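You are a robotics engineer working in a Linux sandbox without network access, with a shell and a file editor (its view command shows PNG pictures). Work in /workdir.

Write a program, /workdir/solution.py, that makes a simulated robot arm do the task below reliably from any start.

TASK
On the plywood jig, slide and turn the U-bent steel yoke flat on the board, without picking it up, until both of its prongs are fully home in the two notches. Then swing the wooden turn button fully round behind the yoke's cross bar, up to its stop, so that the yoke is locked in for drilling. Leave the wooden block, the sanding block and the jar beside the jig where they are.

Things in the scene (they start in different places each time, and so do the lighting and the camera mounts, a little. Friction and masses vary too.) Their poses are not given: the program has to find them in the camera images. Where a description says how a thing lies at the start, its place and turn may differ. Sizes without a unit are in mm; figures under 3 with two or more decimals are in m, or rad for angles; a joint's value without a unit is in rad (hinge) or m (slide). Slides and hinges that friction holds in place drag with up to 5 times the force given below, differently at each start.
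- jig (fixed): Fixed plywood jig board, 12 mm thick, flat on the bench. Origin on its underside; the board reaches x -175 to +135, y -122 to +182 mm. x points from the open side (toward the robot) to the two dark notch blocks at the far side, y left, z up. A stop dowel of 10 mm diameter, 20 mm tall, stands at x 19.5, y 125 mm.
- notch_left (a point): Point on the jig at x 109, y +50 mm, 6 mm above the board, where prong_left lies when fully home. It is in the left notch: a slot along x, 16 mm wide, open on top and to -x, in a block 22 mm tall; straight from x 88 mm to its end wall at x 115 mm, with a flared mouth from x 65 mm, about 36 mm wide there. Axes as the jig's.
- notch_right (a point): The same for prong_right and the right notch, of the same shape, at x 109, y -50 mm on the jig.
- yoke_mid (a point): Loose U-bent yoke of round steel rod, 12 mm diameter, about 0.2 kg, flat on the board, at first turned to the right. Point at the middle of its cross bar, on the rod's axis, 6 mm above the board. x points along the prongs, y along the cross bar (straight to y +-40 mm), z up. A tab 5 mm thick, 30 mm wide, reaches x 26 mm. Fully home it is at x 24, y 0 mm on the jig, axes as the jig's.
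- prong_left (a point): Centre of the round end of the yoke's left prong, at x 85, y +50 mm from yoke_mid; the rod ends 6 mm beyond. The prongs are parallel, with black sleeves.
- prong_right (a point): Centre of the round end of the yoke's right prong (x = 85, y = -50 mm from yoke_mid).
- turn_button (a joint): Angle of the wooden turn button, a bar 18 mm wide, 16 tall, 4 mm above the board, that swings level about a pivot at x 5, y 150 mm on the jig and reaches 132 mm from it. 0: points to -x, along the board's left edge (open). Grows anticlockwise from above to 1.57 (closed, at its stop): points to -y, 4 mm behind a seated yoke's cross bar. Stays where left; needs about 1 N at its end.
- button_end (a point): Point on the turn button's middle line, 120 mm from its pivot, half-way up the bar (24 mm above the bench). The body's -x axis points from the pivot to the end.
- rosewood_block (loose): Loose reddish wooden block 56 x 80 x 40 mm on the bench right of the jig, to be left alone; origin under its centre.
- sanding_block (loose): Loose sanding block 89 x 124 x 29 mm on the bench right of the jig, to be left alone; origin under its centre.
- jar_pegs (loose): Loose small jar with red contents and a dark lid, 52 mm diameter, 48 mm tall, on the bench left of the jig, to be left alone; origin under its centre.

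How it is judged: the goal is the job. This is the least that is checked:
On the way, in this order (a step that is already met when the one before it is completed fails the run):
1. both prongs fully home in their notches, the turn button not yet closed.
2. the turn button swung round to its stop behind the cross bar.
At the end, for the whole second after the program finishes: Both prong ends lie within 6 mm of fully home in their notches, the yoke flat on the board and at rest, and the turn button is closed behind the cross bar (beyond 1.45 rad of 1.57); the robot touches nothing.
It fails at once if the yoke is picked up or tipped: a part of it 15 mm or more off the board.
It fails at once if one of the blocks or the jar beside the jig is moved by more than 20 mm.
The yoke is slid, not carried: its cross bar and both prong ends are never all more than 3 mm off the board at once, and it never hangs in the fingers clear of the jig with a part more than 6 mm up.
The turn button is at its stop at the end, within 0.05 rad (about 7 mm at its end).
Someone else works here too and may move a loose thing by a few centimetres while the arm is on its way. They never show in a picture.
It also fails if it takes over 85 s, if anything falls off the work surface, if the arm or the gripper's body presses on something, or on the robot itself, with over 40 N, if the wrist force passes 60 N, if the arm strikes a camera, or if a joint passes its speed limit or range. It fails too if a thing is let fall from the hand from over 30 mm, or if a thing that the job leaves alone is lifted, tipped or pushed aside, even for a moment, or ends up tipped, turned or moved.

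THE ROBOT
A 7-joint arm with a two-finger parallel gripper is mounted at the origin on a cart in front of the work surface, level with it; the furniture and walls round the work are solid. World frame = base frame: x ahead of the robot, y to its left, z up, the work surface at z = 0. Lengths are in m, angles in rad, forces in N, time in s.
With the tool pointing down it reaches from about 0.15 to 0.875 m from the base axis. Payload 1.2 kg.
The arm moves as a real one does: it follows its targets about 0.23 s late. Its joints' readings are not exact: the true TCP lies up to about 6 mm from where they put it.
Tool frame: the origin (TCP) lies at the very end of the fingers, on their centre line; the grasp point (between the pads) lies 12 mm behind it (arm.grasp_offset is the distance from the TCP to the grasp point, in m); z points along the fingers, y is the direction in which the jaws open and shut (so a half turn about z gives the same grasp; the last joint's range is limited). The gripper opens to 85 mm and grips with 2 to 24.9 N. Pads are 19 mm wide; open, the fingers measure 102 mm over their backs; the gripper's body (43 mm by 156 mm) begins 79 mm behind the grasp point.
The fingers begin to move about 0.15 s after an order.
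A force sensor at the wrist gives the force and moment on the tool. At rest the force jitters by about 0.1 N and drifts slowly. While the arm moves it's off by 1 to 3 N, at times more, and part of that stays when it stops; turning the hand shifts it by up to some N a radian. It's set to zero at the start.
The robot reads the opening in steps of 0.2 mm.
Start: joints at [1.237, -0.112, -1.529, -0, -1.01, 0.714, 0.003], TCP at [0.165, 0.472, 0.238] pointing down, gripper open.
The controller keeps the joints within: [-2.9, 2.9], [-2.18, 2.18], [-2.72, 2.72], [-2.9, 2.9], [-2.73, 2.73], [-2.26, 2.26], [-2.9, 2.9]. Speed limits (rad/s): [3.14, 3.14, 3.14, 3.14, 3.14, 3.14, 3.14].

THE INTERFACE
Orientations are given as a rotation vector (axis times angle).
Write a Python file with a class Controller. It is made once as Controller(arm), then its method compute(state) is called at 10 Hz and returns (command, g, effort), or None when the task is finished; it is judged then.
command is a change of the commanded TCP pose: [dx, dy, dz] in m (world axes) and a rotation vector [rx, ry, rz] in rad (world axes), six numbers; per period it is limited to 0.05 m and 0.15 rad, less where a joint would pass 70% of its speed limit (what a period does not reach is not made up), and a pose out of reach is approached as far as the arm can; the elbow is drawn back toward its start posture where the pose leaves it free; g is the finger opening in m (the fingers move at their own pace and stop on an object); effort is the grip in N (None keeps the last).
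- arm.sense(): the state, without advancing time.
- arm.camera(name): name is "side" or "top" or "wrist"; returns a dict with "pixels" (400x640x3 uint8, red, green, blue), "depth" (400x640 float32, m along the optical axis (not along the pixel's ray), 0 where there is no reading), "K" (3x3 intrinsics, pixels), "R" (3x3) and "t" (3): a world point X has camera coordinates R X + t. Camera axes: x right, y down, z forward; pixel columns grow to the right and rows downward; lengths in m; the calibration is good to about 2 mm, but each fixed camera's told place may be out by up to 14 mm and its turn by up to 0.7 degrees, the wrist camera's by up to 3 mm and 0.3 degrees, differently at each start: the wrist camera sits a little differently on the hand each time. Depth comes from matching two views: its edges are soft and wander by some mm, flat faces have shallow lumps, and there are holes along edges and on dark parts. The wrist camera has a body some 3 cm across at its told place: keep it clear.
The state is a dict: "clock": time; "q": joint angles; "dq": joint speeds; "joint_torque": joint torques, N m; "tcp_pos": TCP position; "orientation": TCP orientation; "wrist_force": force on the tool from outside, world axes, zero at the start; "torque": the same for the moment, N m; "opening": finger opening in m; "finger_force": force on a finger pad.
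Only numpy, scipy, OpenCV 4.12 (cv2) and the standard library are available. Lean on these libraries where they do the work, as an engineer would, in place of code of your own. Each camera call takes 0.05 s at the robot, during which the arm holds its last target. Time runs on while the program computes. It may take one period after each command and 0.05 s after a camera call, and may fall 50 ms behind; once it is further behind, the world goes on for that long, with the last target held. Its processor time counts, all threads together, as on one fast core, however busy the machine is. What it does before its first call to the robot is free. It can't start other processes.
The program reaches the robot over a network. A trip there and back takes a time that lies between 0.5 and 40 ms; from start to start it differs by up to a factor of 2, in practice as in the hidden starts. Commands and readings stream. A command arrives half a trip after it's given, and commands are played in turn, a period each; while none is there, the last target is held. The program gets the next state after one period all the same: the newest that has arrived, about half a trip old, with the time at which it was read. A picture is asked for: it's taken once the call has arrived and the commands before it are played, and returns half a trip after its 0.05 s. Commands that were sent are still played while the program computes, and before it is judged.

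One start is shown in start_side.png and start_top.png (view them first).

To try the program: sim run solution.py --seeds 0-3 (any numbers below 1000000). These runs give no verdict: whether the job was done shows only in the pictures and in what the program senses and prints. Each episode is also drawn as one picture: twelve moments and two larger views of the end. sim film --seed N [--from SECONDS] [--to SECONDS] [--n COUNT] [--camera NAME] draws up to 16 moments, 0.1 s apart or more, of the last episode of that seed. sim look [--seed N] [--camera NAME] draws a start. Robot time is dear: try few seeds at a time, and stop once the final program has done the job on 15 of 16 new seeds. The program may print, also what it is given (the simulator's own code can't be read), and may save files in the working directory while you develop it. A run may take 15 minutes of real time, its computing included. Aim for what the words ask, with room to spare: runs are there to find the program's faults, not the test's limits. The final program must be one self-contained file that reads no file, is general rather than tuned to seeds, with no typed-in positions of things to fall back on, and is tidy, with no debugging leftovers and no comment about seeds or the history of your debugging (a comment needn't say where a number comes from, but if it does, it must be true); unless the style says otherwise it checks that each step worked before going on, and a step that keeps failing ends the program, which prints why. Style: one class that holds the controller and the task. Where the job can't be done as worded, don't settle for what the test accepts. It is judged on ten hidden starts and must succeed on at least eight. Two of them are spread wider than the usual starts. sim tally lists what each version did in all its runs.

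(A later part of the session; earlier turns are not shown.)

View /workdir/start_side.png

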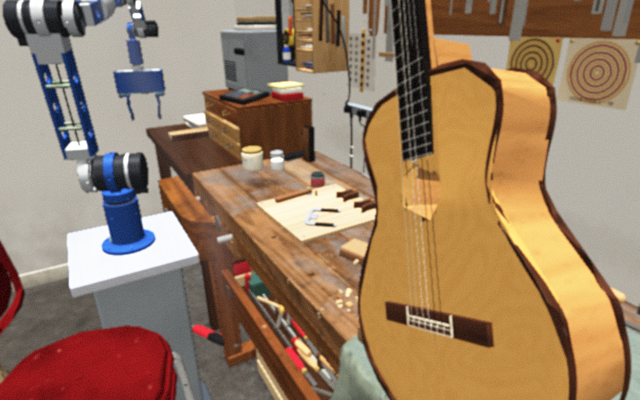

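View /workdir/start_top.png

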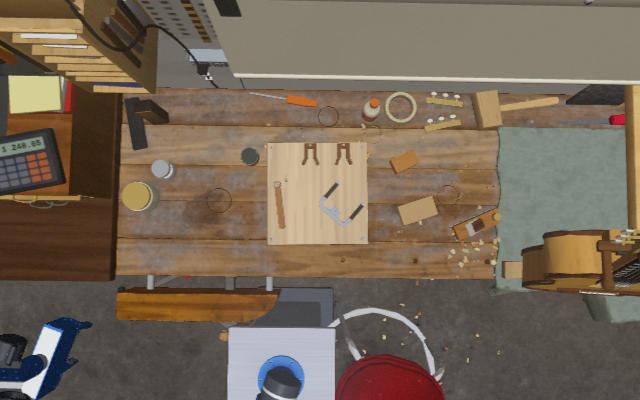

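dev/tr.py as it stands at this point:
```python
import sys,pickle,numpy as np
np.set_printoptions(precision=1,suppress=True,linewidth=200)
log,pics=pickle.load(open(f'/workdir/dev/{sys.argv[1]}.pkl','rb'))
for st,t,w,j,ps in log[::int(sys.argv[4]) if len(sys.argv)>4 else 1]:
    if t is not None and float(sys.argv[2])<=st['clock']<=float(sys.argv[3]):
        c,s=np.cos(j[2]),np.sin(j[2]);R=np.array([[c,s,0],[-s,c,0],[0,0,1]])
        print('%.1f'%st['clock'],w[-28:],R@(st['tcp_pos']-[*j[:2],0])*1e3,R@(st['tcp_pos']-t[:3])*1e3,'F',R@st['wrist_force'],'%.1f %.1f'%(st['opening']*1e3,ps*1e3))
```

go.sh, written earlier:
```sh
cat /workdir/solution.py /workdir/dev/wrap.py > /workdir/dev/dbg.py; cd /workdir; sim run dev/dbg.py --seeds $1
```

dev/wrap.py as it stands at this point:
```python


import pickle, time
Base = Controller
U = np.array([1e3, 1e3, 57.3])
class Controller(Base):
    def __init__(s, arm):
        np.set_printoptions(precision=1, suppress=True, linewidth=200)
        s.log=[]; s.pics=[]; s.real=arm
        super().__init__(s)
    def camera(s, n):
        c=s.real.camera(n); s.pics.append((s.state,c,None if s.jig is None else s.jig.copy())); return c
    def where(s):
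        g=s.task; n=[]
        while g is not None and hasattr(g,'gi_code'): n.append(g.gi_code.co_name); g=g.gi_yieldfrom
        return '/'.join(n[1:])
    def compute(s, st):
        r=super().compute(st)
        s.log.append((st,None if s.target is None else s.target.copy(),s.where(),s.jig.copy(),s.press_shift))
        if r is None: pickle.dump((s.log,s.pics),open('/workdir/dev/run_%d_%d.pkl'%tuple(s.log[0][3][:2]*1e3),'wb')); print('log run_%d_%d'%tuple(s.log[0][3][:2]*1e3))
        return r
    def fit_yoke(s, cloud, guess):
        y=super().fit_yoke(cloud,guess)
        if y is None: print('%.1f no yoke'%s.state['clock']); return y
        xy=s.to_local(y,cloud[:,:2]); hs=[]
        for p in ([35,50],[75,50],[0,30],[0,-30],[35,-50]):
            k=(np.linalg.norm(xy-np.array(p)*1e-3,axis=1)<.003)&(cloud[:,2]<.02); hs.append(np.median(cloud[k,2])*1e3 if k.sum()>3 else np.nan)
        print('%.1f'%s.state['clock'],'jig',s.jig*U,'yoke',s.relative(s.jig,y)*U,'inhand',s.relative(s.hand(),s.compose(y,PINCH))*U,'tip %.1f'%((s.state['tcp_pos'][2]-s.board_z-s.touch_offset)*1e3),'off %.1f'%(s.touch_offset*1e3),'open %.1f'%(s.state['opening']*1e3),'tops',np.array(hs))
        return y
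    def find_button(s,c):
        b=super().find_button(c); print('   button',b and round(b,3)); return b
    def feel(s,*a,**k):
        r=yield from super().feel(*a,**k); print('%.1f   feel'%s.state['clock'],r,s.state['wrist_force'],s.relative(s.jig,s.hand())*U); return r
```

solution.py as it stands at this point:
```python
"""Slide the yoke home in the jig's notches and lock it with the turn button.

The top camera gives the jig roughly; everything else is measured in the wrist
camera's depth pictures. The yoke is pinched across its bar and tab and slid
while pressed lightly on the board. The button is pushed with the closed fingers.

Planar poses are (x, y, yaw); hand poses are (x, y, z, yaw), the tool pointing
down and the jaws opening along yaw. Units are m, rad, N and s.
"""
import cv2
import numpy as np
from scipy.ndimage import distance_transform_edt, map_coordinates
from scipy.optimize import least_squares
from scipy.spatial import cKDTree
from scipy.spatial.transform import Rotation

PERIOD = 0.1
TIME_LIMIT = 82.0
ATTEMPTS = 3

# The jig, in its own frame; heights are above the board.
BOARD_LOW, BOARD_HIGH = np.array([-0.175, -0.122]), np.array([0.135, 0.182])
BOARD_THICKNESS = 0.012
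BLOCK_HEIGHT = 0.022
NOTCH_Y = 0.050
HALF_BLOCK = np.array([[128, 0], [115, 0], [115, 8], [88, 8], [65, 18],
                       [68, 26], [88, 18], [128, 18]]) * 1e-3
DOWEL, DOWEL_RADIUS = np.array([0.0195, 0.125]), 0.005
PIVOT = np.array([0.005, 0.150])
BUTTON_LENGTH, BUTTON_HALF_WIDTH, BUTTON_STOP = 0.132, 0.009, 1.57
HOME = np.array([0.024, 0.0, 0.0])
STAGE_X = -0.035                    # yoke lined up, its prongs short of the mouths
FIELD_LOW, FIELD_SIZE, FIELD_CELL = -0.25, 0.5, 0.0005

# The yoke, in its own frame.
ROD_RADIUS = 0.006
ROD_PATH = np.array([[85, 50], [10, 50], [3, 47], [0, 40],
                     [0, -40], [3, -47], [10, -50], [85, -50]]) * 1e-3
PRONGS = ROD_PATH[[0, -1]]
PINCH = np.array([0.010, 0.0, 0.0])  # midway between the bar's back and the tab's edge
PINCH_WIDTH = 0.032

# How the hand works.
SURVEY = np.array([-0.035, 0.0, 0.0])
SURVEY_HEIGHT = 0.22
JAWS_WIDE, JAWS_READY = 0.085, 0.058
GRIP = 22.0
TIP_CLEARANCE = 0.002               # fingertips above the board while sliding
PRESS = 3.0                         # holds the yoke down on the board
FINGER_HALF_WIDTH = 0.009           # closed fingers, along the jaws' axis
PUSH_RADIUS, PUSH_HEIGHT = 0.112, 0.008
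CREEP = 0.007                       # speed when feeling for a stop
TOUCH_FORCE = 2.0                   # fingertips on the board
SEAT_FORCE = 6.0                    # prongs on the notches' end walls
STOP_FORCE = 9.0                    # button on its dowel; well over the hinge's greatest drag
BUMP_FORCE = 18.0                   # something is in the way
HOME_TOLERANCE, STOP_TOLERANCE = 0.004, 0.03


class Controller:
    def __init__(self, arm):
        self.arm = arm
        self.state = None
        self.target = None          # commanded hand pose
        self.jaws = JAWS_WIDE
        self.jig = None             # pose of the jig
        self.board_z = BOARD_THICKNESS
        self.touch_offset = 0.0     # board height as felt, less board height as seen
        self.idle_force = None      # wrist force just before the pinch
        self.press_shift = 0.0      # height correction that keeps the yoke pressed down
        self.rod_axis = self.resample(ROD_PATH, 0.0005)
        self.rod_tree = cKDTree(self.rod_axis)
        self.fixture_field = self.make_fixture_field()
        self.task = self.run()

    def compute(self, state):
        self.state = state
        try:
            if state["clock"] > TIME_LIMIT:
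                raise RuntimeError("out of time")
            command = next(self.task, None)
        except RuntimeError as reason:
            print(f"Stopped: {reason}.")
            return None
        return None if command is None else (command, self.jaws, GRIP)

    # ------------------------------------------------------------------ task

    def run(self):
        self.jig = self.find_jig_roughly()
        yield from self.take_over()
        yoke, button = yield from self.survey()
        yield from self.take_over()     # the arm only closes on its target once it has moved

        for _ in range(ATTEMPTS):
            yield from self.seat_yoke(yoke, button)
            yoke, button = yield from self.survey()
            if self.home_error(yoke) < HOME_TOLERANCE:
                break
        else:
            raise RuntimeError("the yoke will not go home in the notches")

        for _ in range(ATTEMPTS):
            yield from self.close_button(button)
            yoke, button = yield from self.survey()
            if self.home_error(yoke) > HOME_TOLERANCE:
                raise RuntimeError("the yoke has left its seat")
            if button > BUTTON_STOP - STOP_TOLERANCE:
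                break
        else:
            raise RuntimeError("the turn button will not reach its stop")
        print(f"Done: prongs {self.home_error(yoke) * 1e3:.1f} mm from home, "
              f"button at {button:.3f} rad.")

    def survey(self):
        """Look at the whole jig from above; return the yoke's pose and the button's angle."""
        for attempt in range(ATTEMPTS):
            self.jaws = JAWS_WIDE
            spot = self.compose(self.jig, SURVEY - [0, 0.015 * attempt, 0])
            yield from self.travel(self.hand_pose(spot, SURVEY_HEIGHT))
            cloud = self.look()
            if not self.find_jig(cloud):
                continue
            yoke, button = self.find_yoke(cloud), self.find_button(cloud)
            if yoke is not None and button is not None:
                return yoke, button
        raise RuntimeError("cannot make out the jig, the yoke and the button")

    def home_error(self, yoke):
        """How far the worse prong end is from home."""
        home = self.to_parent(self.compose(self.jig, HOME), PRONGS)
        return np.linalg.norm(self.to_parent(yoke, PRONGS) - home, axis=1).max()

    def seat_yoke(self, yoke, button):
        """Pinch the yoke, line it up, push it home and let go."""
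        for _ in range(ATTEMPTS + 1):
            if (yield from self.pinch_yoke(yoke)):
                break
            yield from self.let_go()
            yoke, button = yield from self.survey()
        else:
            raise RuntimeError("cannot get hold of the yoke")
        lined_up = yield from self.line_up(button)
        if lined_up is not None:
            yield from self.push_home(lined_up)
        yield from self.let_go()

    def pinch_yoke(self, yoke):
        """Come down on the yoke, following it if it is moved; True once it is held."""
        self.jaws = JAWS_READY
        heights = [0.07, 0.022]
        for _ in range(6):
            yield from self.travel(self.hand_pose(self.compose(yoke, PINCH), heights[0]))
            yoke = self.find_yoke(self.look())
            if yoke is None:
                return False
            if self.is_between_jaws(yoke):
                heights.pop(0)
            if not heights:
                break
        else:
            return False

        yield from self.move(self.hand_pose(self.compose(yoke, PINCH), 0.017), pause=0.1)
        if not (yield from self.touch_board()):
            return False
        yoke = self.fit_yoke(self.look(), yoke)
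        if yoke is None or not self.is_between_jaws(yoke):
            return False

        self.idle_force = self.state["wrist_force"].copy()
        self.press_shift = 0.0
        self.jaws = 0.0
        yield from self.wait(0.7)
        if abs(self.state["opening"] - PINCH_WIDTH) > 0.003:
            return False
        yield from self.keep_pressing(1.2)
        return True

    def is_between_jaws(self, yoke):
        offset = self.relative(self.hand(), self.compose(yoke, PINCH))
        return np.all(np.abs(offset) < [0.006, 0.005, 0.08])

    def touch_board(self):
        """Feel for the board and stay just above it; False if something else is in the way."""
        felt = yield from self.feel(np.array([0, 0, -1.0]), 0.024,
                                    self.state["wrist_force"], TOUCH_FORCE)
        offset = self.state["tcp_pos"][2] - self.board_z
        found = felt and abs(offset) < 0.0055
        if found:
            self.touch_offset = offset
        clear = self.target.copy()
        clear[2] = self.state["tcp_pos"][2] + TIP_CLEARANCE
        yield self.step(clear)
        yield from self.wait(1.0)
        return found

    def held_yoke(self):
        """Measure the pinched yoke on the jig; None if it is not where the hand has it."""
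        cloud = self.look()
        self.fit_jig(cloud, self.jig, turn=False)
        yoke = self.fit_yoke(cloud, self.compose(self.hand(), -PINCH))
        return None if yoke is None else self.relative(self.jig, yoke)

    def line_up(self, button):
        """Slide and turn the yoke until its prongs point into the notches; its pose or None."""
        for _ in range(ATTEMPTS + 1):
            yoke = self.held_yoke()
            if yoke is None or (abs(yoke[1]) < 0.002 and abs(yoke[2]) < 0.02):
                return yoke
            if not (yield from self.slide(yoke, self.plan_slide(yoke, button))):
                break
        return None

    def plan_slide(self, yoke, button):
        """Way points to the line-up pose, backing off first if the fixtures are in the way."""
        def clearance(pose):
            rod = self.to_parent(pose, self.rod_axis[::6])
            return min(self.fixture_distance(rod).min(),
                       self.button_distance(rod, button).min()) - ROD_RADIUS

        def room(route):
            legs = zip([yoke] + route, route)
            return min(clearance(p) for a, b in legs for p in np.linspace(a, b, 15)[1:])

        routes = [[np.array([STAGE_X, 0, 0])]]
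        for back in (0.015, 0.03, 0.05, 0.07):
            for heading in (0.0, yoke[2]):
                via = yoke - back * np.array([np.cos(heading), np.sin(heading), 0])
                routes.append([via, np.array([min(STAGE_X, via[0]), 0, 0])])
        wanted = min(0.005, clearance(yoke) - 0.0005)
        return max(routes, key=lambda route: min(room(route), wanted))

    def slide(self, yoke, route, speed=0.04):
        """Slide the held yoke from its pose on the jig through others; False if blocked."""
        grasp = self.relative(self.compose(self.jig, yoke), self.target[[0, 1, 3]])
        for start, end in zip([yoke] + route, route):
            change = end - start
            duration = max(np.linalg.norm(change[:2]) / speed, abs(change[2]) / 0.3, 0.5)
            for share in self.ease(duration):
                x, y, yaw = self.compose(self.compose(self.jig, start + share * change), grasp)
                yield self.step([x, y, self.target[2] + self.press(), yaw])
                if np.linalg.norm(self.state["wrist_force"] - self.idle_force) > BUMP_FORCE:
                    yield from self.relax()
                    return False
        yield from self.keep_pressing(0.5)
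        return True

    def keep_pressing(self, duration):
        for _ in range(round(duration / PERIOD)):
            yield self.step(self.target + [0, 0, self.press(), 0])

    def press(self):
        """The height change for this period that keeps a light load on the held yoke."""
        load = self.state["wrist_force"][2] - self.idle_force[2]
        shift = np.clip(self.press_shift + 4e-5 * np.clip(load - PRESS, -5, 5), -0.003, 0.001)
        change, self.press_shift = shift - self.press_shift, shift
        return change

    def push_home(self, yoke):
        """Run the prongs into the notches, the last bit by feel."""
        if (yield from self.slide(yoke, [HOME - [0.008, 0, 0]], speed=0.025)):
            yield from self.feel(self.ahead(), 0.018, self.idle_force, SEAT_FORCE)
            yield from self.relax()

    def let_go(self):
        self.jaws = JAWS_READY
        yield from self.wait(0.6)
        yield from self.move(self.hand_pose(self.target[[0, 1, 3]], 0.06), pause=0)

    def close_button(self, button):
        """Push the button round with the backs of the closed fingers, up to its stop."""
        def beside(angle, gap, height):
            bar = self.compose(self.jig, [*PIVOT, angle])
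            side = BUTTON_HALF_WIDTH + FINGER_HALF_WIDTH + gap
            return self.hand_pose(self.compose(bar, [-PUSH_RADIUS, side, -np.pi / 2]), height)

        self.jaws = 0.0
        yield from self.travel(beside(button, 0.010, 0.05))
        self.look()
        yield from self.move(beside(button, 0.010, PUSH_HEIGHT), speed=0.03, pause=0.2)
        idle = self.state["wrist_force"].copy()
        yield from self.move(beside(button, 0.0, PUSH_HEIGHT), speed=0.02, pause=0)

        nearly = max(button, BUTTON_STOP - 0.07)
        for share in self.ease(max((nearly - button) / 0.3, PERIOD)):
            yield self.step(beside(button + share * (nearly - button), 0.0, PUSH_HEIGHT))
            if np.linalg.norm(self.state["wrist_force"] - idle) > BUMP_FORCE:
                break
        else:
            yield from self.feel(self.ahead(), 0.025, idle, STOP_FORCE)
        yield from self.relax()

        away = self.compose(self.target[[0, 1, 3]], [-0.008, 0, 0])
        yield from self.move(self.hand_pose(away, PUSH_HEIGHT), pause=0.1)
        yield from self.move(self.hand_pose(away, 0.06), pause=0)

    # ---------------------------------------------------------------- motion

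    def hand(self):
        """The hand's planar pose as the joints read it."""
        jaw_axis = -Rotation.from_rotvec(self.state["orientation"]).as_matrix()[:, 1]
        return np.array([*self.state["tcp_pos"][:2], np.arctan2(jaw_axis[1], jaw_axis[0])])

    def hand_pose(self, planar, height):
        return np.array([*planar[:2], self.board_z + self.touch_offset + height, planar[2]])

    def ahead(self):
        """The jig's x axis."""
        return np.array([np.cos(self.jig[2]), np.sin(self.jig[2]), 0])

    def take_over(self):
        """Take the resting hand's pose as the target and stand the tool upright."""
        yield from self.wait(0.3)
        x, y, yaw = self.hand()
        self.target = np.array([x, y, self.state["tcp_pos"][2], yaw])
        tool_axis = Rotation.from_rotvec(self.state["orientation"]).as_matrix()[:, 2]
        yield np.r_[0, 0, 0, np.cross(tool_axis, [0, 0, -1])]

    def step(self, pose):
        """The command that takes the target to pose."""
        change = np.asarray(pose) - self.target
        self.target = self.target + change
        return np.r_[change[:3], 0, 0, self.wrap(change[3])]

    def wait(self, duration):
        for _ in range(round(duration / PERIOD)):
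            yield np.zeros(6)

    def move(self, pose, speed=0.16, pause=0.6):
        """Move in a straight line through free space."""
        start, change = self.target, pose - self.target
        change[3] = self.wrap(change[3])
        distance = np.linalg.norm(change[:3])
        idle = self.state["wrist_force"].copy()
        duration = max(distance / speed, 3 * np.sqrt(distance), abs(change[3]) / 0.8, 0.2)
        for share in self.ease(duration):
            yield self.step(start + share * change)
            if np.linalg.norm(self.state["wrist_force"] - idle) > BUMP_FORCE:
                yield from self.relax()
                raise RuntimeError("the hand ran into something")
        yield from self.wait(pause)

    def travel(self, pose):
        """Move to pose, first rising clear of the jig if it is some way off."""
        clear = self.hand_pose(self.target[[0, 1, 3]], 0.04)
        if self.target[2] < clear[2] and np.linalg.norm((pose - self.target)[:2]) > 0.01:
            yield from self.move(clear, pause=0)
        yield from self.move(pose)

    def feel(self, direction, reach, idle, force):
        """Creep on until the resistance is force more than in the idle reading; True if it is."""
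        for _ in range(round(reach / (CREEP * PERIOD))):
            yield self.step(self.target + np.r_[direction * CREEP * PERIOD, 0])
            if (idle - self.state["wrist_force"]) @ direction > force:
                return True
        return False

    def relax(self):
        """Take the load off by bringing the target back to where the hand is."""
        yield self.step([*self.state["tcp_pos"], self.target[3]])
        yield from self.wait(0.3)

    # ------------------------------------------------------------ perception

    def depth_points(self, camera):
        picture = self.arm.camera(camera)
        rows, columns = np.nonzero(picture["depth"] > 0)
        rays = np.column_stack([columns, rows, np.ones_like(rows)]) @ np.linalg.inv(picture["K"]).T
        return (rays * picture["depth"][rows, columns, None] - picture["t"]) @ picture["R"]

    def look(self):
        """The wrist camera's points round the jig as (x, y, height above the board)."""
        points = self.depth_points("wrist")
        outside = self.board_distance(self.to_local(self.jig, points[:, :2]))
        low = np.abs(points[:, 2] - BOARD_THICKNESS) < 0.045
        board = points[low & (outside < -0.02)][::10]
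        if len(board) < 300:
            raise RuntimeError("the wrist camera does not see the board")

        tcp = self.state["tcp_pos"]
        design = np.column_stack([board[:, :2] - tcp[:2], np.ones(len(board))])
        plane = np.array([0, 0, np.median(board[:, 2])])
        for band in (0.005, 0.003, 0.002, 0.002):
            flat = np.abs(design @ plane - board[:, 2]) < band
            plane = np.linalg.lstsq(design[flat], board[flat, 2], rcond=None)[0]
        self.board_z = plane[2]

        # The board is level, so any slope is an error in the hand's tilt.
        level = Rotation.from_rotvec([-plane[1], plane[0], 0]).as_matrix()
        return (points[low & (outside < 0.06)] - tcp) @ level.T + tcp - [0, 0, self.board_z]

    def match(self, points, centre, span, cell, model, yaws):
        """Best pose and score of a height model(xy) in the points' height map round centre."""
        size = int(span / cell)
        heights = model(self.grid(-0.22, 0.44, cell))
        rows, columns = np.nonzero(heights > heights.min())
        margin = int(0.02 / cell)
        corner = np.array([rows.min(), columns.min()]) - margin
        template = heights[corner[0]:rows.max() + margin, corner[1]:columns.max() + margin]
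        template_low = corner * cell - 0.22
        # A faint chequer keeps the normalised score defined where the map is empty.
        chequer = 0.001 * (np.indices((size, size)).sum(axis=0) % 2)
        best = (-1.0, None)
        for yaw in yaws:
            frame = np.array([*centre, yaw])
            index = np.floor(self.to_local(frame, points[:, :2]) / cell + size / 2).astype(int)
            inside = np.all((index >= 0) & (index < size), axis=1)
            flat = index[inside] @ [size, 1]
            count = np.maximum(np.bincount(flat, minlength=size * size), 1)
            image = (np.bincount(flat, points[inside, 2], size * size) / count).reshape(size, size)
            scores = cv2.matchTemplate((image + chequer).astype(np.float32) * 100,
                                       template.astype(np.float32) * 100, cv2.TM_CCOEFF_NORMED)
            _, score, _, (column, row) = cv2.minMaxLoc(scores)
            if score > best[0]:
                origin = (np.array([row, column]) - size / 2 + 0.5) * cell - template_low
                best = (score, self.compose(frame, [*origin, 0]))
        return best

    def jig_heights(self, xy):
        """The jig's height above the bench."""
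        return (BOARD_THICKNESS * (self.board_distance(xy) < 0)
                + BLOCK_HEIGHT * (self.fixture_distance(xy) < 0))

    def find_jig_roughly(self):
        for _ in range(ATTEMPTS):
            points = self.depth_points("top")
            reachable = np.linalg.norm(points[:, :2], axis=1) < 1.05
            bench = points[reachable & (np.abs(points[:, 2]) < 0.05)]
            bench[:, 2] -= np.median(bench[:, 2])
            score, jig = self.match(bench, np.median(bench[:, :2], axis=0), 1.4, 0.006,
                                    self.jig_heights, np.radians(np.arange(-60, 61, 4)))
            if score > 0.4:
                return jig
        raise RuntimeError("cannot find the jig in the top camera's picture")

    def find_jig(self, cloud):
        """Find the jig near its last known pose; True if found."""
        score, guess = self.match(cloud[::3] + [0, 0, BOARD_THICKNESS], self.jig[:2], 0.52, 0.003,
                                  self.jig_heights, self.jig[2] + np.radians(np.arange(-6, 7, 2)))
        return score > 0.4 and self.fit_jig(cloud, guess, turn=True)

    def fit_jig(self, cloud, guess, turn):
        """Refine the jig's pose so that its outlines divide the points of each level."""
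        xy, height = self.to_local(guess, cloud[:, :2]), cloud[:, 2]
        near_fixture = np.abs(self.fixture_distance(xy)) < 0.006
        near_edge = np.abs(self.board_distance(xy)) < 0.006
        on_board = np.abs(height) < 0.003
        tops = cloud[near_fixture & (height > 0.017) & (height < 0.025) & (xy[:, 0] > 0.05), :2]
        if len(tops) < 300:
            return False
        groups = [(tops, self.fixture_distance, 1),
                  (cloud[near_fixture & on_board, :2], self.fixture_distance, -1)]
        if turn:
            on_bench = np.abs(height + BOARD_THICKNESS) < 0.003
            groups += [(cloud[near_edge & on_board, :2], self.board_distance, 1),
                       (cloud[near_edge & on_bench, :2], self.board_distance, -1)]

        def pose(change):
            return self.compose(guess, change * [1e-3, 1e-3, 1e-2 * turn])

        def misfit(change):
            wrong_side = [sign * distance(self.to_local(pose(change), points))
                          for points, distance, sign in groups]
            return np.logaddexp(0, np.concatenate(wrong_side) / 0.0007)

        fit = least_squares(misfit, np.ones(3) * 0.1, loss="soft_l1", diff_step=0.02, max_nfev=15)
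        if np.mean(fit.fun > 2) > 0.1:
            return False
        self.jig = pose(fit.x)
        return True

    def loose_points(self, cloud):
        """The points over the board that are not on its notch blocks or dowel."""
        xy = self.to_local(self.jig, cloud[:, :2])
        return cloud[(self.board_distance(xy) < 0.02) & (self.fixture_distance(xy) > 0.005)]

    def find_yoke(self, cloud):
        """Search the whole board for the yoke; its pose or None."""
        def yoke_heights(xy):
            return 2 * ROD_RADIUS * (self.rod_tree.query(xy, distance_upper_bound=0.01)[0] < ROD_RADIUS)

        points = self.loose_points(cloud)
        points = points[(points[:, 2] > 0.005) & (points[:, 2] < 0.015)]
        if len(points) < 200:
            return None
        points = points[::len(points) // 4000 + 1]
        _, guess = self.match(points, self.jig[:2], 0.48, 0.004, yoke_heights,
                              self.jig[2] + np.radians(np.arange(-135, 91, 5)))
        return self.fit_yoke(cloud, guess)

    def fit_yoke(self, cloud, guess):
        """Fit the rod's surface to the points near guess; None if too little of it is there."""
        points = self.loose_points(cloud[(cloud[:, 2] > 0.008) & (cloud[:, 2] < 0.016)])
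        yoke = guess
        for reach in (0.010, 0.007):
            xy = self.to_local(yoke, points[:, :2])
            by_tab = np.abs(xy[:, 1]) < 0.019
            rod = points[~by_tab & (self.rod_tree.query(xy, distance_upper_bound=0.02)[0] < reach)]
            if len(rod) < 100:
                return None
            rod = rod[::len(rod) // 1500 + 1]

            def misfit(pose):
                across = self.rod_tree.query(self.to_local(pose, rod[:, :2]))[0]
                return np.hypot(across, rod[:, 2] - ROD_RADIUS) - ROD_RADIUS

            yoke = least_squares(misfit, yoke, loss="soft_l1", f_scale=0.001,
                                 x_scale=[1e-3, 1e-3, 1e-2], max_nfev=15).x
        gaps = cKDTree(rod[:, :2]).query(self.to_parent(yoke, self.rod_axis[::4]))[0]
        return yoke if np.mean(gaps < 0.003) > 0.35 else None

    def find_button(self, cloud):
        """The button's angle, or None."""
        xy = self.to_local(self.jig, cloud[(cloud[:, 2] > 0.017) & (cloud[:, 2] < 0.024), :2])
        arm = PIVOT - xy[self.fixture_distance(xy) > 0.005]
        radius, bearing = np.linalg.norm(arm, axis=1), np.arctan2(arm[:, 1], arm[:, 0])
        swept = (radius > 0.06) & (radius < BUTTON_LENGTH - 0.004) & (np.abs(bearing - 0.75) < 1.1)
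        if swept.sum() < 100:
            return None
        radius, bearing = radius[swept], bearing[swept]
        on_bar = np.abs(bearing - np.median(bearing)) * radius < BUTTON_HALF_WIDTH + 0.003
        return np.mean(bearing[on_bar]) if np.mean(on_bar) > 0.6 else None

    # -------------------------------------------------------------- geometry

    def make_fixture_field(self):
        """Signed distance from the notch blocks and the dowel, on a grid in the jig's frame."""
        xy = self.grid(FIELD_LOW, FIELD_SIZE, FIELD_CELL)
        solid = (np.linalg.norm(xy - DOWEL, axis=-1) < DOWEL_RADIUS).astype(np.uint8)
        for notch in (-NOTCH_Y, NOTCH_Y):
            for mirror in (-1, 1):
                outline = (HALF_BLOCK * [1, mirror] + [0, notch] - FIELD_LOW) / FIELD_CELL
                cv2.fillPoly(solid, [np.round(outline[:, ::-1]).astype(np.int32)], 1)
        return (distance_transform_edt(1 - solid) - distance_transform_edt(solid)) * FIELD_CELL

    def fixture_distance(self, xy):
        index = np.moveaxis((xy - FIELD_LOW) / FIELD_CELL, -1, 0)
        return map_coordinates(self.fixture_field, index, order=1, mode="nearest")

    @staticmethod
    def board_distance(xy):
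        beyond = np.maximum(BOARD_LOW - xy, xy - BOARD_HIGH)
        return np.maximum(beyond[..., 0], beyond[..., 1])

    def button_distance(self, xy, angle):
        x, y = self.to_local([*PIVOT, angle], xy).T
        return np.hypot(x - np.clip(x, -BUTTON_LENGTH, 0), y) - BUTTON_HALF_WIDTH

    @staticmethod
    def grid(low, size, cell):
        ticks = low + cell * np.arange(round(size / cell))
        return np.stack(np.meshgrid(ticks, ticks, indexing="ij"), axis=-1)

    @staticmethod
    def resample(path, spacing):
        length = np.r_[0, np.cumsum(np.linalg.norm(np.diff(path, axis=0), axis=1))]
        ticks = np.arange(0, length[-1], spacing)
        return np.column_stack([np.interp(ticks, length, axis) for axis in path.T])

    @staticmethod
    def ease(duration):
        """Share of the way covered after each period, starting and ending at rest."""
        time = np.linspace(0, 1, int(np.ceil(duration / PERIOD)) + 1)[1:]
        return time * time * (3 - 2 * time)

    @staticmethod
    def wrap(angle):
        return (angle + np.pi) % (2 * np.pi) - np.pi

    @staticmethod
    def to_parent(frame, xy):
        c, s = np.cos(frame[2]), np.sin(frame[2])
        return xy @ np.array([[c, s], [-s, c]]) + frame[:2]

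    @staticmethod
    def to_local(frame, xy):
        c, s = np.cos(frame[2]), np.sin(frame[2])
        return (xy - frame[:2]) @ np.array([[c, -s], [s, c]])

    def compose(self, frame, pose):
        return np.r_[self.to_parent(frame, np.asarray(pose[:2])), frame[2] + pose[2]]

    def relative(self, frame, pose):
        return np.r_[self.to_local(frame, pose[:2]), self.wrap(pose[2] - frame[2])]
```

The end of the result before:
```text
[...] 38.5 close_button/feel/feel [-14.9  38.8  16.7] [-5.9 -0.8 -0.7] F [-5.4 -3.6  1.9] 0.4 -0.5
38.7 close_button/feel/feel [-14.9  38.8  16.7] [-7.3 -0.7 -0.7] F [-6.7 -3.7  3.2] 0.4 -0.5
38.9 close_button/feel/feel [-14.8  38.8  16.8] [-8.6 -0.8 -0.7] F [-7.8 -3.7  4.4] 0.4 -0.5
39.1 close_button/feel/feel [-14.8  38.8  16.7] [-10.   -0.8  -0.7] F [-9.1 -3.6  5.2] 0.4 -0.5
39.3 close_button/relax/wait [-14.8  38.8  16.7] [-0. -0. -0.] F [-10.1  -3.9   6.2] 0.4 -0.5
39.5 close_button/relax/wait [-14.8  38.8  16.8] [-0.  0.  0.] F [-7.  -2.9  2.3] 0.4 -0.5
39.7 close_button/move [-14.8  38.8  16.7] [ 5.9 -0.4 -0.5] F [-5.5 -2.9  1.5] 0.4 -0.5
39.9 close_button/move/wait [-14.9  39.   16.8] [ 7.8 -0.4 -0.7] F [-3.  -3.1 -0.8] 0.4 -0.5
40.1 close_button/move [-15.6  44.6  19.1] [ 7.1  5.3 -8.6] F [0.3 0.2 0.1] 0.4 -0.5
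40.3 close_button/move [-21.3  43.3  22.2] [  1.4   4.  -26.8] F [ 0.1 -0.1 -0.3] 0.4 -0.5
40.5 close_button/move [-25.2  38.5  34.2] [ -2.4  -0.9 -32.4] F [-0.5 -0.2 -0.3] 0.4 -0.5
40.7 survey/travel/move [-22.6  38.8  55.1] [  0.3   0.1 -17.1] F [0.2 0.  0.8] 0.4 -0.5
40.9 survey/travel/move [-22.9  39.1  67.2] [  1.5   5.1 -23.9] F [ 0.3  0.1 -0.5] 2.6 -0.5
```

```bash
cd /workdir; python3 - <<'E'
s=open('solution.py').read()
def rep(a,b):
    global s
    assert s.count(a)==1,a
    s=s.replace(a,b)
a=s.index("    def touch_board("); b=s.index("    def held_yoke(")
s=s[:a]+'''    def touch_board(self):
        """Feel for the board and stay just above it; False if something else is in the way."""
        felt = yield from self.feel(np.array([0, 0, -1.0]), 0.024,
                                    self.state["wrist_force"], TOUCH_FORCE)
        contact_z = self.state["tcp_pos"][2]
        # Joint friction swallows a small lift, so go well clear and come back from above.
        yield self.step([*self.target[:2], contact_z + 0.008, self.target[3]])
        yield from self.wait(1.0)
        if not felt or abs(contact_z - self.board_z) > 0.0055:
            return False
        self.touch_offset = contact_z - self.board_z
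        yield from self.move(self.hand_pose(self.target[[0, 1, 3]], TIP_CLEARANCE),
                             speed=CREEP, pause=0.8)
        return abs(self.state["tcp_pos"][2] - contact_z - TIP_CLEARANCE) < 0.0015

'''+s[b:]
rep("""        yield from self.keep_pressing(1.2)
        return True
""","""        for _ in range(round(3.0 / PERIOD)):
            yield from self.keep_pressing(PERIOD)
            if self.load() > PRESS / 2:
                break
        return True
""")
rep('''    def press(self):
        """The height change for this period that keeps a light load on the held yoke."""
        load = self.state["wrist_force"][2] - self.idle_force[2]
        shift = np.clip(self.press_shift + 4e-5 * np.clip(load - PRESS, -5, 5), -0.003, 0.001)
''','''    def load(self):
        """How hard the hand presses the held yoke on the board."""
        return self.state["wrist_force"][2] - self.idle_force[2]

    def press(self):
        """The height change for this period that keeps a light load on the held yoke."""
        excess = np.clip(self.load() - PRESS, -5, 5)
        shift = np.clip(self.press_shift + PRESS_GAIN * excess, -0.004, 0.001)
''')
rep("FINGER_HALF_WIDTH =","PRESS_GAIN = 4e-5                   # m per N and period\nFINGER_HALF_WIDTH =")
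rep("0.018, self.idle_force, SEAT_FORCE)","""0.020, self.state["wrist_force"], SEAT_FORCE)""")
rep("SEAT_FORCE = 6.0 ","SEAT_FORCE = 5.0 ")
open('solution.py','w').write(s)
w=open('dev/wrap.py').read()
w=w.replace("if r is None: pickle","if r is None: s.summ(); pickle")
w+='''
    def summ(s):
        L=[(st['wrist_force'][2]-s.idle_force[2],np.linalg.norm((st['wrist_force']-s.idle_force)[:2]),st['tcp_pos'][2]*1e3,ps*1e3) for st,t,w,j,ps in s.log if 'slide' in w]
        if L: print('slide load,lateral,z,shift min',np.min(L,0),'max',np.max(L,0))
'''
open('dev/wrap.py','w').write(w)
E
bash dev/go.sh 3; bash dev/go.sh 5-8
```

```text
seed 3: ran (47.3 s, 1.15 s of it while the program computed)
  peaks (forces smoothed over 0.04 s; joint_speed as a share of its limit): {'wrist_N': 13.72, 'joint_speed': 0.44}
  printed:
    5.0 jig [565.7  19.9   1.9] yoke [-87.   -2.  -44.7] inhand [-44.9   5.1 -46.9] tip 223.8 off 0.0 open 84.6 tops [11.6 11.8 11.6 11.8 11.5]
       button 0.197
    7.5 jig [565.7  19.9   1.9] yoke [-87.9  -2.9 -44.6] inhand [-0.3 -1.6  0.2] tip 70.4 off 0.0 open 58.1 tops [12.1 11.8 11.7 11.5 11.9]
    8.9 jig [565.7  19.9   1.9] yoke [-88.5  -3.  -44.4] inhand [-0.4 -0.6  0.2] tip 22.3 off 0.0 open 58.1 tops [12.1 12.  11.7 11.7 11.8]
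    12.3   feel True [-0.6 -0.5  4. ] [-81.2  -9.9 -44.2]
    15.1 jig [565.7  19.9   1.9] yoke [-88.4  -2.9 -44.7] inhand [-0.1  0.  -0.3] tip 2.1 off -0.8 open 58.1 tops [12.  11.9 11.8 11.5 11.7]
    16.6 jig [563.6  18.5   1.9] yoke [-86.   -2.  -44.5] inhand [ 0.9  0.  -0. ] tip 2.0 off -0.8 open 31.6 tops [12.  12.  11.7 11.7 11.8]
    19.8 jig [564.2  19.5   1.9] yoke [-37.3  -3.7  -0.3] inhand [ 0.8 -0.   0. ] tip 1.9 off -0.8 open 31.6 tops [11.9 11.9 11.7 11.8 11.8]
    21.0 jig [564.3  19.6   1.9] yoke [-35.   -2.7   0.1] inhand [ 0.9  0.  -0. ] tip 1.9 off -0.8 open 31.6 tops [11.8 11.9 11.5 11.6 11.6]
    22.2 jig [564.3  19.5   1.9] yoke [-33.9  -0.5   0.3] inhand [0.8 0.  0.1] tip 2.0 off -0.8 open 31.6 tops [11.8 11.9 11.6 11.8 11.9]
    27.4   feel True [-8.2 -1.4 10.2] [33.8  1.6 -0.1]
    31.1 jig [565.7  20.    1.9] yoke [24.4  2.   0.1] inhand [70.9  2.5  0.2] tip 219.2 off -0.8 open 84.6 tops [11.2 11.1 11.8 11.4 11.8]
       button 0.197
    42.4   feel True [-9.  -4.   6.3] [-14.5  38.5  -4. ]
    45.8 jig [565.6  20.    1.9] yoke [24.4  2.3 -0.3] inhand [69.4  2.4 -0.2] tip 219.6 off -0.8 open 84.6 tops [11.7 11.5 11.9 11.7 11.9]
       button 1.566
    Done: prongs 2.0 mm from home, button at 1.566 rad.
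    slide load,lateral,z,shift min [ 1.7  0.4 11.2 -0.6] max [10.6  3.2 11.6  1. ]
    log run_564_7
seed 3 drawn, picture: /workdir/pics/film_8_3.png
1 run
seed 5: ran (47.93 s, 1.07 s of it while the program computed)
  peaks (forces smoothed over 0.04 s; joint_speed as a share of its limit): {'wrist_N': 14.63, 'joint_speed': 0.44}
  printed:
    5.0 jig [610.5  25.8  -5. ] yoke [-88.3  -3.4 -47.4] inhand [-48.4 -10.3 -48.5] tip 227.1 off 0.0 open 84.6 tops [11.9 11.7 11.4 11.6 12.1]
       button 0.022
    7.5 jig [610.5  25.8  -5. ] yoke [-88.1  -5.7 -47.6] inhand [ 1.7 -1.8 -0.1] tip 70.2 off 0.0 open 58.1 tops [11.7 12.1 11.6 11.9 12. ]
    8.9 jig [610.5  25.8  -5. ] yoke [-88.4  -5.7 -47.5] inhand [-0.4 -0.4  0.1] tip 22.2 off 0.0 open 58.1 tops [11.9 11.9 11.7 11.7 11.7]
    11.9   feel True [ 0.3 -0.1  3.8] [-81.4 -12.9 -47. ]
    14.8 jig [610.5  25.8  -5. ] yoke [-88.5  -5.7 -47.5] inhand [-0.2 -0.1 -0. ] tip 2.0 off 2.0 open 58.1 tops [11.9 11.8 11.8 11.7 12.1]
    16.1 jig [609.5  23.1  -5. ] yoke [-86.8  -3.8 -47.6] inhand [ 1.6 -0.  -0.1] tip 1.9 off 2.0 open 31.6 tops [11.9 11.8 11.7 11.8 11.9]
    19.6 jig [609.   25.6  -5. ] yoke [-35.7  -6.1  -0.4] inhand [ 1.7 -0.1 -0. ] tip 1.9 off 2.0 open 31.6 tops [12.1 11.8 11.7 11.7 11.9]
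    20.8 jig [609.   25.7  -5. ] yoke [-33.6  -3.7   0.6] inhand [ 1.6 -0.  -0.1] tip 1.9 off 2.0 open 31.6 tops [12.  12.  11.8 11.9 12. ]
    21.9 jig [609.   25.6  -5. ] yoke [-33.3   0.2   0. ] inhand [ 1.6 -0.  -0.1] tip 2.0 off 2.0 open 31.6 tops [12.1 12.1 11.8 11.7 12.1]
    27.5   feel True [-9.  -1.4 10.8] [33.1  2.  -0.1]
    31.2 jig [610.4  25.8  -5. ] yoke [24.3  1.9 -0.1] inhand [70.8  1.4 -0.1] tip 219.4 off 2.0 open 84.6 tops [11.8 12.4 11.8 11.4 11.9]
       button 0.022
    43.0   feel True [-8.2 -4.3  2.9] [-15.2  39.2  -3.5]
    46.4 jig [610.4  25.8  -5. ] yoke [24.1  2.   0. ] inhand [69.2  2.3  0. ] tip 219.5 off 2.0 open 84.6 tops [11.5 11.7 11.6 11.5 11.5]
       button 1.567
    Done: prongs 2.1 mm from home, button at 1.567 rad.
    slide load,lateral,z,shift min [ 1.9  0.8 11.  -0.6] max [10.6  7.9 11.4  1. ]
    log run_610_25
seed 6: ran (44.19 s, 0.86 s of it while the program computed)
  peaks (forces smoothed over 0.04 s; joint_speed as a share of its limit): {'wrist_N': 13.48, 'joint_speed': 0.45}
  printed:
    4.9 jig [595.9  31.6  -2.8] yoke [-65.1   3.9 -40.4] inhand [-21.1  -3.  -39.2] tip 224.3 off 0.0 open 84.6 tops [11.8 11.4 11.9 11.6 11.9]
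       button 0.177
    7.2 jig [595.9  31.6  -2.8] yoke [-66.6   2.7 -40.2] inhand [-0.6 -2.2  0.2] tip 70.1 off 0.0 open 58.1 tops [12.1 12.  11.9 12.  12.1]
    8.7 jig [595.9  31.6  -2.8] yoke [-66.9   2.7 -40.2] inhand [-0.4 -0.3 -0. ] tip 22.2 off 0.0 open 58.1 tops [11.8 12.  11.8 11.7 12. ]
    12.1   feel True [-0.  -0.4  3.4] [-59.1  -3.8 -40. ]
    14.9 jig [595.9  31.6  -2.8] yoke [-67.2   2.8 -40.2] inhand [-0.3 -0.2 -0. ] tip 1.9 off -1.0 open 58.1 tops [11.9 12.  11.7 11.7 11.8]
    16.3 jig [593.7  29.6  -2.8] yoke [-63.7   3.8 -40. ] inhand [ 1.6 -0.2  0.2] tip 1.9 off -1.0 open 31.6 tops [11.9 11.8 11.9 11.7 11.9]
    19.4 jig [594.5  31.2  -2.8] yoke [-36.6  -1.4  -0.3] inhand [1.8 0.  0.1] tip 1.8 off -1.0 open 31.6 tops [12.  11.8 11.7 11.8 11.8]
    24.7   feel True [-8.3 -0.2 10.2] [32.6  1.6  0.1]
    28.4 jig [595.8  31.6  -2.8] yoke [24.   2.1  0.2] inhand [70.3  2.4  0.2] tip 220.0 off -1.0 open 84.6 tops [11.5 11.6 11.9 11.4 11.4]
       button 0.177
    39.3   feel True [-8.4 -1.5  5.9] [-15.4  38.5  -4. ]
    42.7 jig [595.6  31.7  -2.9] yoke [24.2  1.9  0.3] inhand [69.1  2.1  0.2] tip 220.0 off -1.0 open 84.6 tops [12.1 11.8 11.4 11.8 11.6]
       button 1.568
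    Done: prongs 2.4 mm from home, button at 1.568 rad.
    slide load,lateral,z,shift min [ 1.7  0.6 11.1 -0.7] max [ 9.6  3.6 11.4  1. ]
    log run_593_29
seed 7: ran (44.16 s, 0.93 s of it while the program computed)
  peaks (forces smoothed over 0.04 s; joint_speed as a share of its limit): {'wrist_N': 14.64, 'joint_speed': 0.45}
  printed:
    4.7 jig [527.1  21.9  -6.1] yoke [-82.4  11.4 -27.6] inhand [-42.2   1.6 -25.8] tip 224.6 off 0.0 open 84.6 tops [11.5 11.3 11.5 11.6 12.1]
       button 0.21
    7.2 jig [527.1  21.9  -6.1] yoke [-83.1  11.1 -27.5] inhand [-0.7 -0.7  0.1] tip 70.3 off 0.0 open 58.1 tops [11.8 12.1 11.8 11.8 11.8]
    8.6 jig [527.1  21.9  -6.1] yoke [-83.2  11.1 -27.6] inhand [-0.1 -0.3 -0.1] tip 22.2 off 0.0 open 58.1 tops [11.8 12.  11.8 11.8 11.9]
    11.9   feel True [-0.5 -0.3  4.3] [-74.3   6.5 -27.4]
    14.8 jig [527.1  21.9  -6.1] yoke [-83.3  10.9 -27.6] inhand [-0.1 -0.1  0.1] tip 2.0 off -0.1 open 58.1 tops [11.9 11.9 11.9 11.7 11.9]
    16.2 jig [525.4  21.1  -6.1] yoke [-81.5  11.8 -27.5] inhand [ 0.2 -0.1  0.1] tip 2.0 off -0.1 open 31.6 tops [12.  12.  11.7 11.7 11.9]
    18.5 jig [525.6  21.6  -6.1] yoke [-38.    1.9   0.3] inhand [ 0.2 -0.2  0.2] tip 1.9 off -0.1 open 31.6 tops [12.  11.9 11.7 11.7 11.8]
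    23.8   feel True [-8.5  1.3 11.3] [34.6  1.2 -0.1]
    27.5 jig [527.1  21.9  -6.1] yoke [23.8  2.  -0.3] inhand [70.4  1.1 -0.4] tip 219.6 off -0.1 open 84.6 tops [11.5 12.2 11.7 11.8 11.5]
       button 0.209
    39.3   feel True [-9.9 -1.9  8.4] [-13.5  39.6  -4. ]
    42.7 jig [526.9  21.8  -6.1] yoke [24.2  1.6  0.2] inhand [69.   1.7  0.2] tip 219.6 off -0.1 open 84.6 tops [11.7 11.7 11.7 12.  11.8]
       button 1.567
    Done: prongs 1.9 mm from home, button at 1.567 rad.
    slide load,lateral,z,shift min [ 2.1  0.5 11.3 -0.7] max [11.4  3.7 11.7  1. ]
    log run_529_22
seed 8: ran (46.64 s, 1.05 s of it while the program computed)
  peaks (forces smoothed over 0.04 s; joint_speed as a share of its limit): {'wrist_N': 14.43, 'joint_speed': 0.47}
  printed:
    5.4 jig [527.8 -91.2  -2.5] yoke [-79.8   3.6 -33.1] inhand [-42.1   2.6 -31.6] tip 223.9 off 0.0 open 84.6 tops [12.  11.9 11.7 12.  11.7]
       button 0.068
    7.8 jig [527.8 -91.2  -2.5] yoke [-81.2   3.9 -33.2] inhand [-1.6 -0.7 -0. ] tip 70.6 off 0.0 open 58.1 tops [12.2 11.8 11.7 11.9 11.8]
    9.2 jig [527.8 -91.2  -2.5] yoke [-81.4   4.  -33.3] inhand [-0.4 -0.  -0.1] tip 22.3 off 0.0 open 58.1 tops [12.  12.  11.7 11.7 11.9]
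    12.5   feel True [-0.9  0.7  4. ] [-73.   -1.5 -33.3]
    15.3 jig [527.8 -91.2  -2.5] yoke [-81.6   3.9 -33.2] inhand [-0.1 -0.1  0.1] tip 2.0 off -0.4 open 58.1 tops [12.  11.9 11.7 11.7 12. ]
    16.8 jig [524.9 -91.8  -2.5] yoke [-78.9   4.5 -33.2] inhand [-0.2 -0.3  0.1] tip 2.0 off -0.4 open 31.6 tops [12.1 11.9 11.8 11.6 12. ]
    19.4 jig [525.8 -91.3  -2.5] yoke [-38.2  -3.7  -0.5] inhand [-0.1 -0.1 -0. ] tip 2.0 off -0.4 open 31.6 tops [11.9 11.8 11.9 11.7 11.7]
    20.6 jig [525.9 -91.3  -2.5] yoke [-34.7  -0.9   0.1] inhand [-0.1 -0.2  0. ] tip 1.9 off -0.4 open 31.6 tops [11.8 11.7 11.9 11.7 12. ]
    25.9   feel True [-7.5  0.3 11.3] [34.9  1.8  0. ]
    29.6 jig [527.6 -91.2  -2.4] yoke [23.9  1.9 -0. ] inhand [70.7  2.1  0. ] tip 219.0 off -0.4 open 84.6 tops [11.6 11.7 11.4 11.6 11.9]
       button 0.065
    41.8   feel True [-10.6  -3.1   7.3] [-13.6  38.7  -3.9]
    45.1 jig [527.4 -91.2  -2.4] yoke [24.1  2.   0. ] inhand [69.1  2.5  0.1] tip 219.4 off -0.4 open 84.6 tops [12.  11.9 11.2 11.3 11.5]
       button 1.568
    Done: prongs 2.0 mm from home, button at 1.568 rad.
    slide load,lateral,z,shift min [ 2.1  0.6 11.3 -0.7] max [11.5  3.3 11.6  1. ]
    log run_531_-99
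seed 5 drawn, picture: /workdir/pics/film_12_5.png
seed 6 drawn, picture: /workdir/pics/film_12_6.png
seed 7 drawn, picture: /workdir/pics/film_12_7.png
seed 8 drawn, picture: /workdir/pics/film_12_8.png
4 run
```

```bash
cd /workdir; python3 dev/tr.py run_610_25 14.5 29.5 2
```

```text
14.7 h_yoke/touch_board/move/wait [-81.6 -13.1  11.5] [ 0. -0.  0.] F [ 0.9  0.  -0.1] 58.1 0.0
14.9 seat_yoke/pinch_yoke/wait [-81.7 -13.2  11.4] [ 0.  -0.1 -0. ] F [ 0.8  0.  -0. ] 58.1 0.0
15.1 seat_yoke/pinch_yoke/wait [-81.7 -13.1  11.4] [-0.  -0.1 -0. ] F [ 0.7  0.  -0.1] 45.0 0.0
15.3 seat_yoke/pinch_yoke/wait [-81.9 -12.7  11.4] [-0.2  0.4 -0.1] F [0.5 0.1 0.3] 31.6 0.0
15.5 oke/pinch_yoke/keep_pressing [-81.9 -12.7  11.4] [-0.2  0.4  0.1] F [0.5 0.  0.2] 31.6 -0.1
15.7 oke/pinch_yoke/keep_pressing [-81.9 -12.7  11.4] [-0.2  0.4  0.3] F [0.6 0.1 0.3] 31.6 -0.3
15.9 oke/pinch_yoke/keep_pressing [-81.9 -12.7  11.4] [-0.2  0.4  0.4] F [ 0.3 -0.   0.7] 31.6 -0.5
16.1 seat_yoke/line_up/slide [-81.2  -9.9  11.4] [-0.4  0.4  0.5] F [-0.1  0.   1.8] 31.6 -0.6
16.5 seat_yoke/line_up/slide [-81.1 -10.   11.4] [-2.   0.1  0.5] F [-0.8 -0.3  4.2] 31.6 -0.6
16.7 seat_yoke/line_up/slide [-80.8 -10.   11.3] [-4.7 -0.4 -0. ] F [-1.7 -0.  10.2] 31.6 -0.2
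16.9 seat_yoke/line_up/slide [-79.5 -10.1  11.3] [-7.5 -1.1 -0.4] F [-2.3 -0.5 10.2] 31.6 0.2
17.1 seat_yoke/line_up/slide [-76.7 -10.2  11.3] [-9.6 -2.1 -0.8] F [-2.1 -0.5  9.6] 31.6 0.6
17.3 seat_yoke/line_up/slide [-72.4 -10.3  11.3] [-10.8  -3.2  -1.2] F [-1.9 -0.6  9.3] 31.6 1.0
17.5 seat_yoke/line_up/slide [-67.3 -10.   11.3] [-11.5  -3.9  -1.2] F [-1.9 -0.6  7.4] 31.6 1.0
17.7 seat_yoke/line_up/slide [-61.8  -9.3  11.3] [-11.9  -4.4  -1.2] F [-2.5 -0.9  6.6] 31.6 1.0
17.9 seat_yoke/line_up/slide [-56.   -8.6  11.2] [-11.7  -4.8  -1.2] F [-1.7 -1.3  6.9] 31.6 1.0
18.1 seat_yoke/line_up/slide [-50.1  -7.8  11.3] [-11.1  -5.1  -1.2] F [-1.7 -1.1  7. ] 31.6 1.0
18.3 seat_yoke/line_up/slide [-44.5  -7.   11.3] [-10.2  -5.2  -1.2] F [-2.6 -0.7  7.1] 31.6 1.0
18.5 seat_yoke/line_up/slide [-39.5  -6.   11.2] [-8.9 -5.  -1.3] F [-1.4 -1.5  6.8] 31.6 1.0
18.7 seat_yoke/line_up/slide [-35.1  -5.1  11.2] [-7.3 -4.7 -1.2] F [-2.3 -1.   6.8] 31.6 1.0
18.9 seat_yoke/line_up/slide [-31.7  -4.4  11.2] [-5.3 -4.3 -1.3] F [-2.4 -1.   7.1] 31.6 1.0
19.1 /line_up/slide/keep_pressing [-29.4  -4.   11.2] [-3.3 -3.9 -1.3] F [-2.4 -1.   6.7] 31.6 1.0
19.3 /line_up/slide/keep_pressing [-28.4  -3.7  11.2] [-2.2 -3.7 -1.3] F [-2.4 -1.   7.1] 31.6 1.0
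19.5 /line_up/slide/keep_pressing [-28.1  -3.7  11.2] [-2.  -3.6 -1.3] F [-2.  -1.1  6.9] 31.6 1.0
19.9 seat_yoke/line_up/slide [-27.4  -6.1  11.2] [-2.2 -5.8 -1.3] F [-2.1 -1.2  6.9] 31.6 1.0
20.1 seat_yoke/line_up/slide [-27.2  -6.   11.2] [-2.3 -9.1 -1.3] F [-2.2 -1.6  7. ] 31.6 1.0
20.2 /line_up/slide/keep_pressing [-26.4  -5.4  11.2] [-1.6 -9.2 -1.3] F [-1.6 -2.3  6.5] 31.6 1.0
20.4 /line_up/slide/keep_pressing [-25.5  -3.9  11.2] [-0.7 -7.7 -1.3] F [-1.  -2.6  5.8] 31.6 1.0
20.6 /line_up/slide/keep_pressing [-25.3  -3.5  11.2] [-0.5 -7.3 -1.3] F [-0.7 -2.8  5.8] 31.6 1.0
21.0 seat_yoke/line_up/slide [-25.3  -3.6  11.2] [-0.1 -8.5 -1.3] F [-0.9 -2.8  6. ] 31.6 1.0
21.2 seat_yoke/line_up/slide [-25.1  -3.2  11.2] [  0.8 -10.1  -1.3] F [-0.2 -2.8  5.7] 31.6 1.0
21.4 /line_up/slide/keep_pressing [-25.   -1.4  11.2] [ 1.1 -8.7 -1.3] F [-0.1 -2.3  5.3] 31.6 1.0
21.6 /line_up/slide/keep_pressing [-24.9  -0.2  11.2] [ 1.1 -7.4 -1.3] F [-0.1 -2.5  5.1] 31.6 1.0
21.8 /line_up/slide/keep_pressing [-24.9   0.1  11.2] [ 1.1 -7.2 -1.2] F [-0.  -2.5  5. ] 31.6 1.0
22.2 seat_yoke/push_home/slide [-24.9   0.2  11.2] [-0.3 -7.1 -1.3] F [-0.  -2.4  5. ] 31.6 1.0
22.4 seat_yoke/push_home/slide [-24.9   0.3  11.2] [-4.  -7.1 -1.3] F [-0.2 -2.4  5.4] 31.6 1.0
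22.6 seat_yoke/push_home/slide [-24.6   0.6  11.1] [-9.2 -6.8 -1.3] F [-2.5 -2.   7. ] 31.6 1.0
22.8 seat_yoke/push_home/slide [-21.    2.1  11.2] [-12.3  -5.1  -1.3] F [-2.7 -1.4  7.3] 31.6 1.0
23.0 seat_yoke/push_home/slide [-15.6   4.2  11.1] [-14.2  -3.1  -1.3] F [-3.  -0.7  6.8] 31.6 1.0
23.2 seat_yoke/push_home/slide [-8.9  5.1 11.1] [-14.8  -2.1  -1.3] F [-3.1 -0.6  6.8] 31.6 1.0
23.4 seat_yoke/push_home/slide [-1.7  5.9 11.1] [-14.3  -1.3  -1.4] F [-2.9 -1.   7.2] 31.6 1.0
23.6 seat_yoke/push_home/slide [ 3.1  5.7 11.1] [-15.   -1.4  -1.4] F [-6.  -1.9  8.6] 31.6 1.0
23.8 seat_yoke/push_home/slide [12.   2.6 11.1] [-9.9 -4.6 -1.4] F [-2.3 -1.4  5.1] 31.6 1.0
24.0 seat_yoke/push_home/slide [16.2  2.6 11.1] [-7.  -4.5 -1.4] F [-3.5 -1.8  6.9] 31.6 1.0
24.2 ush_home/slide/keep_pressing [19.   2.5 11. ] [-4.2 -4.6 -1.4] F [-3.4 -1.9  7.3] 31.6 1.0
24.4 ush_home/slide/keep_pressing [20.   2.6 11.1] [-3.3 -4.6 -1.4] F [-3.4 -1.8  7. ] 31.6 1.0
24.6 eat_yoke/push_home/feel/feel [20.2  2.5 11. ] [-3.8 -4.6 -1.5] F [-3.5 -1.8  6.9] 31.6 1.0
24.8 eat_yoke/push_home/feel/feel [20.5  2.5 11.1] [-4.8 -4.6 -1.4] F [-3.4 -1.6  6.8] 31.6 1.0
25.0 eat_yoke/push_home/feel/feel [21.4  2.5 11.1] [-5.3 -4.6 -1.4] F [-3.3 -1.7  7. ] 31.6 1.0
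25.2 eat_yoke/push_home/feel/feel [22.8  2.5 11.1] [-5.4 -4.6 -1.4] F [-2.8 -1.9  7. ] 31.6 1.0
25.4 eat_yoke/push_home/feel/feel [24.1  2.4 11. ] [-5.4 -4.7 -1.4] F [-3.3 -1.7  6.9] 31.6 1.0
25.6 eat_yoke/push_home/feel/feel [25.5  2.4 11. ] [-5.4 -4.7 -1.4] F [-3.4 -1.5  7. ] 31.6 1.0
25.8 eat_yoke/push_home/feel/feel [26.9  2.4 11. ] [-5.4 -4.7 -1.4] F [-3.3 -1.8  7. ] 31.6 1.0
26.0 eat_yoke/push_home/feel/feel [28.3  2.4 11. ] [-5.4 -4.7 -1.5] F [-3.1 -1.7  7. ] 31.6 1.0
26.2 eat_yoke/push_home/feel/feel [29.8  2.4 11. ] [-5.4 -4.8 -1.5] F [-3.2 -1.7  7.1] 31.6 1.0
26.4 eat_yoke/push_home/feel/feel [31.2  2.3 11. ] [-5.4 -4.8 -1.5] F [-3.  -1.5  6.9] 31.6 1.0
26.6 eat_yoke/push_home/feel/feel [32.6  2.3 11. ] [-5.3 -4.8 -1.5] F [-3.1 -1.4  6.8] 31.6 1.0
26.8 eat_yoke/push_home/feel/feel [32.7  2.3 11. ] [-6.6 -4.9 -1.4] F [-5.  -1.6  8. ] 31.6 1.0
27.0 eat_yoke/push_home/feel/feel [32.9  2.2 11. ] [-7.9 -4.9 -1.5] F [-6.3 -1.8  8.9] 31.6 1.0
27.2 eat_yoke/push_home/feel/feel [33.   2.1 11. ] [-9.1 -5.  -1.5] F [-7.4 -1.9  9.8] 31.6 1.0
27.4 eat_yoke/push_home/feel/feel [33.1  2.  11. ] [-10.4  -5.1  -1.5] F [-8.4 -2.   9.1] 31.6 1.0
27.6 at_yoke/push_home/relax/wait [33.1  2.  10.8] [0.  0.1 0. ] F [-9.3 -2.3 11.2] 31.6 1.0
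27.8 at_yoke/push_home/relax/wait [33.1  2.  10.9] [0.  0.1 0. ] F [-5.1 -1.4  9.4] 31.6 1.0
28.0 seat_yoke/let_go/wait [33.1  2.  10.8] [0. 0. 0.] F [-2.9 -0.5  9. ] 31.6 1.0
28.2 seat_yoke/let_go/wait [37.6  2.3  9.5] [ 4.5  0.3 -1.3] F [ 2.5 -0.1  0.3] 44.6 1.0
28.4 seat_yoke/let_go/wait [34.7  0.2  9.4] [ 1.6 -1.8 -1.4] F [ 1.1 -0.7  0.9] 57.7 1.0
28.6 seat_yoke/let_go/move [32.1  0.6  9.2] [ -0.9  -1.4 -10.7] F [ 0.1 -0.1  0.3] 58.1 1.0
28.8 seat_yoke/let_go/move [30.1  0.6 11.6] [ -3.   -1.3 -28.4] F [-0.8 -0.5 -0.2] 58.1 1.0
29.0 seat_yoke/let_go/move [29.9  1.3 25.7] [ -3.2  -0.7 -34.4] F [-0.1 -0.8 -0.8] 58.1 1.0
29.2 seat_yoke/let_go/move [32.9  1.9 47.4] [ -0.2  -0.  -21.9] F [-1.  -0.8 -0.2] 58.1 1.0
29.4 survey/travel/move [32.7  2.  63.1] [  4.    0.2 -16.3] F [-0.3 -0.7 -0.1] 58.1 1.0
```

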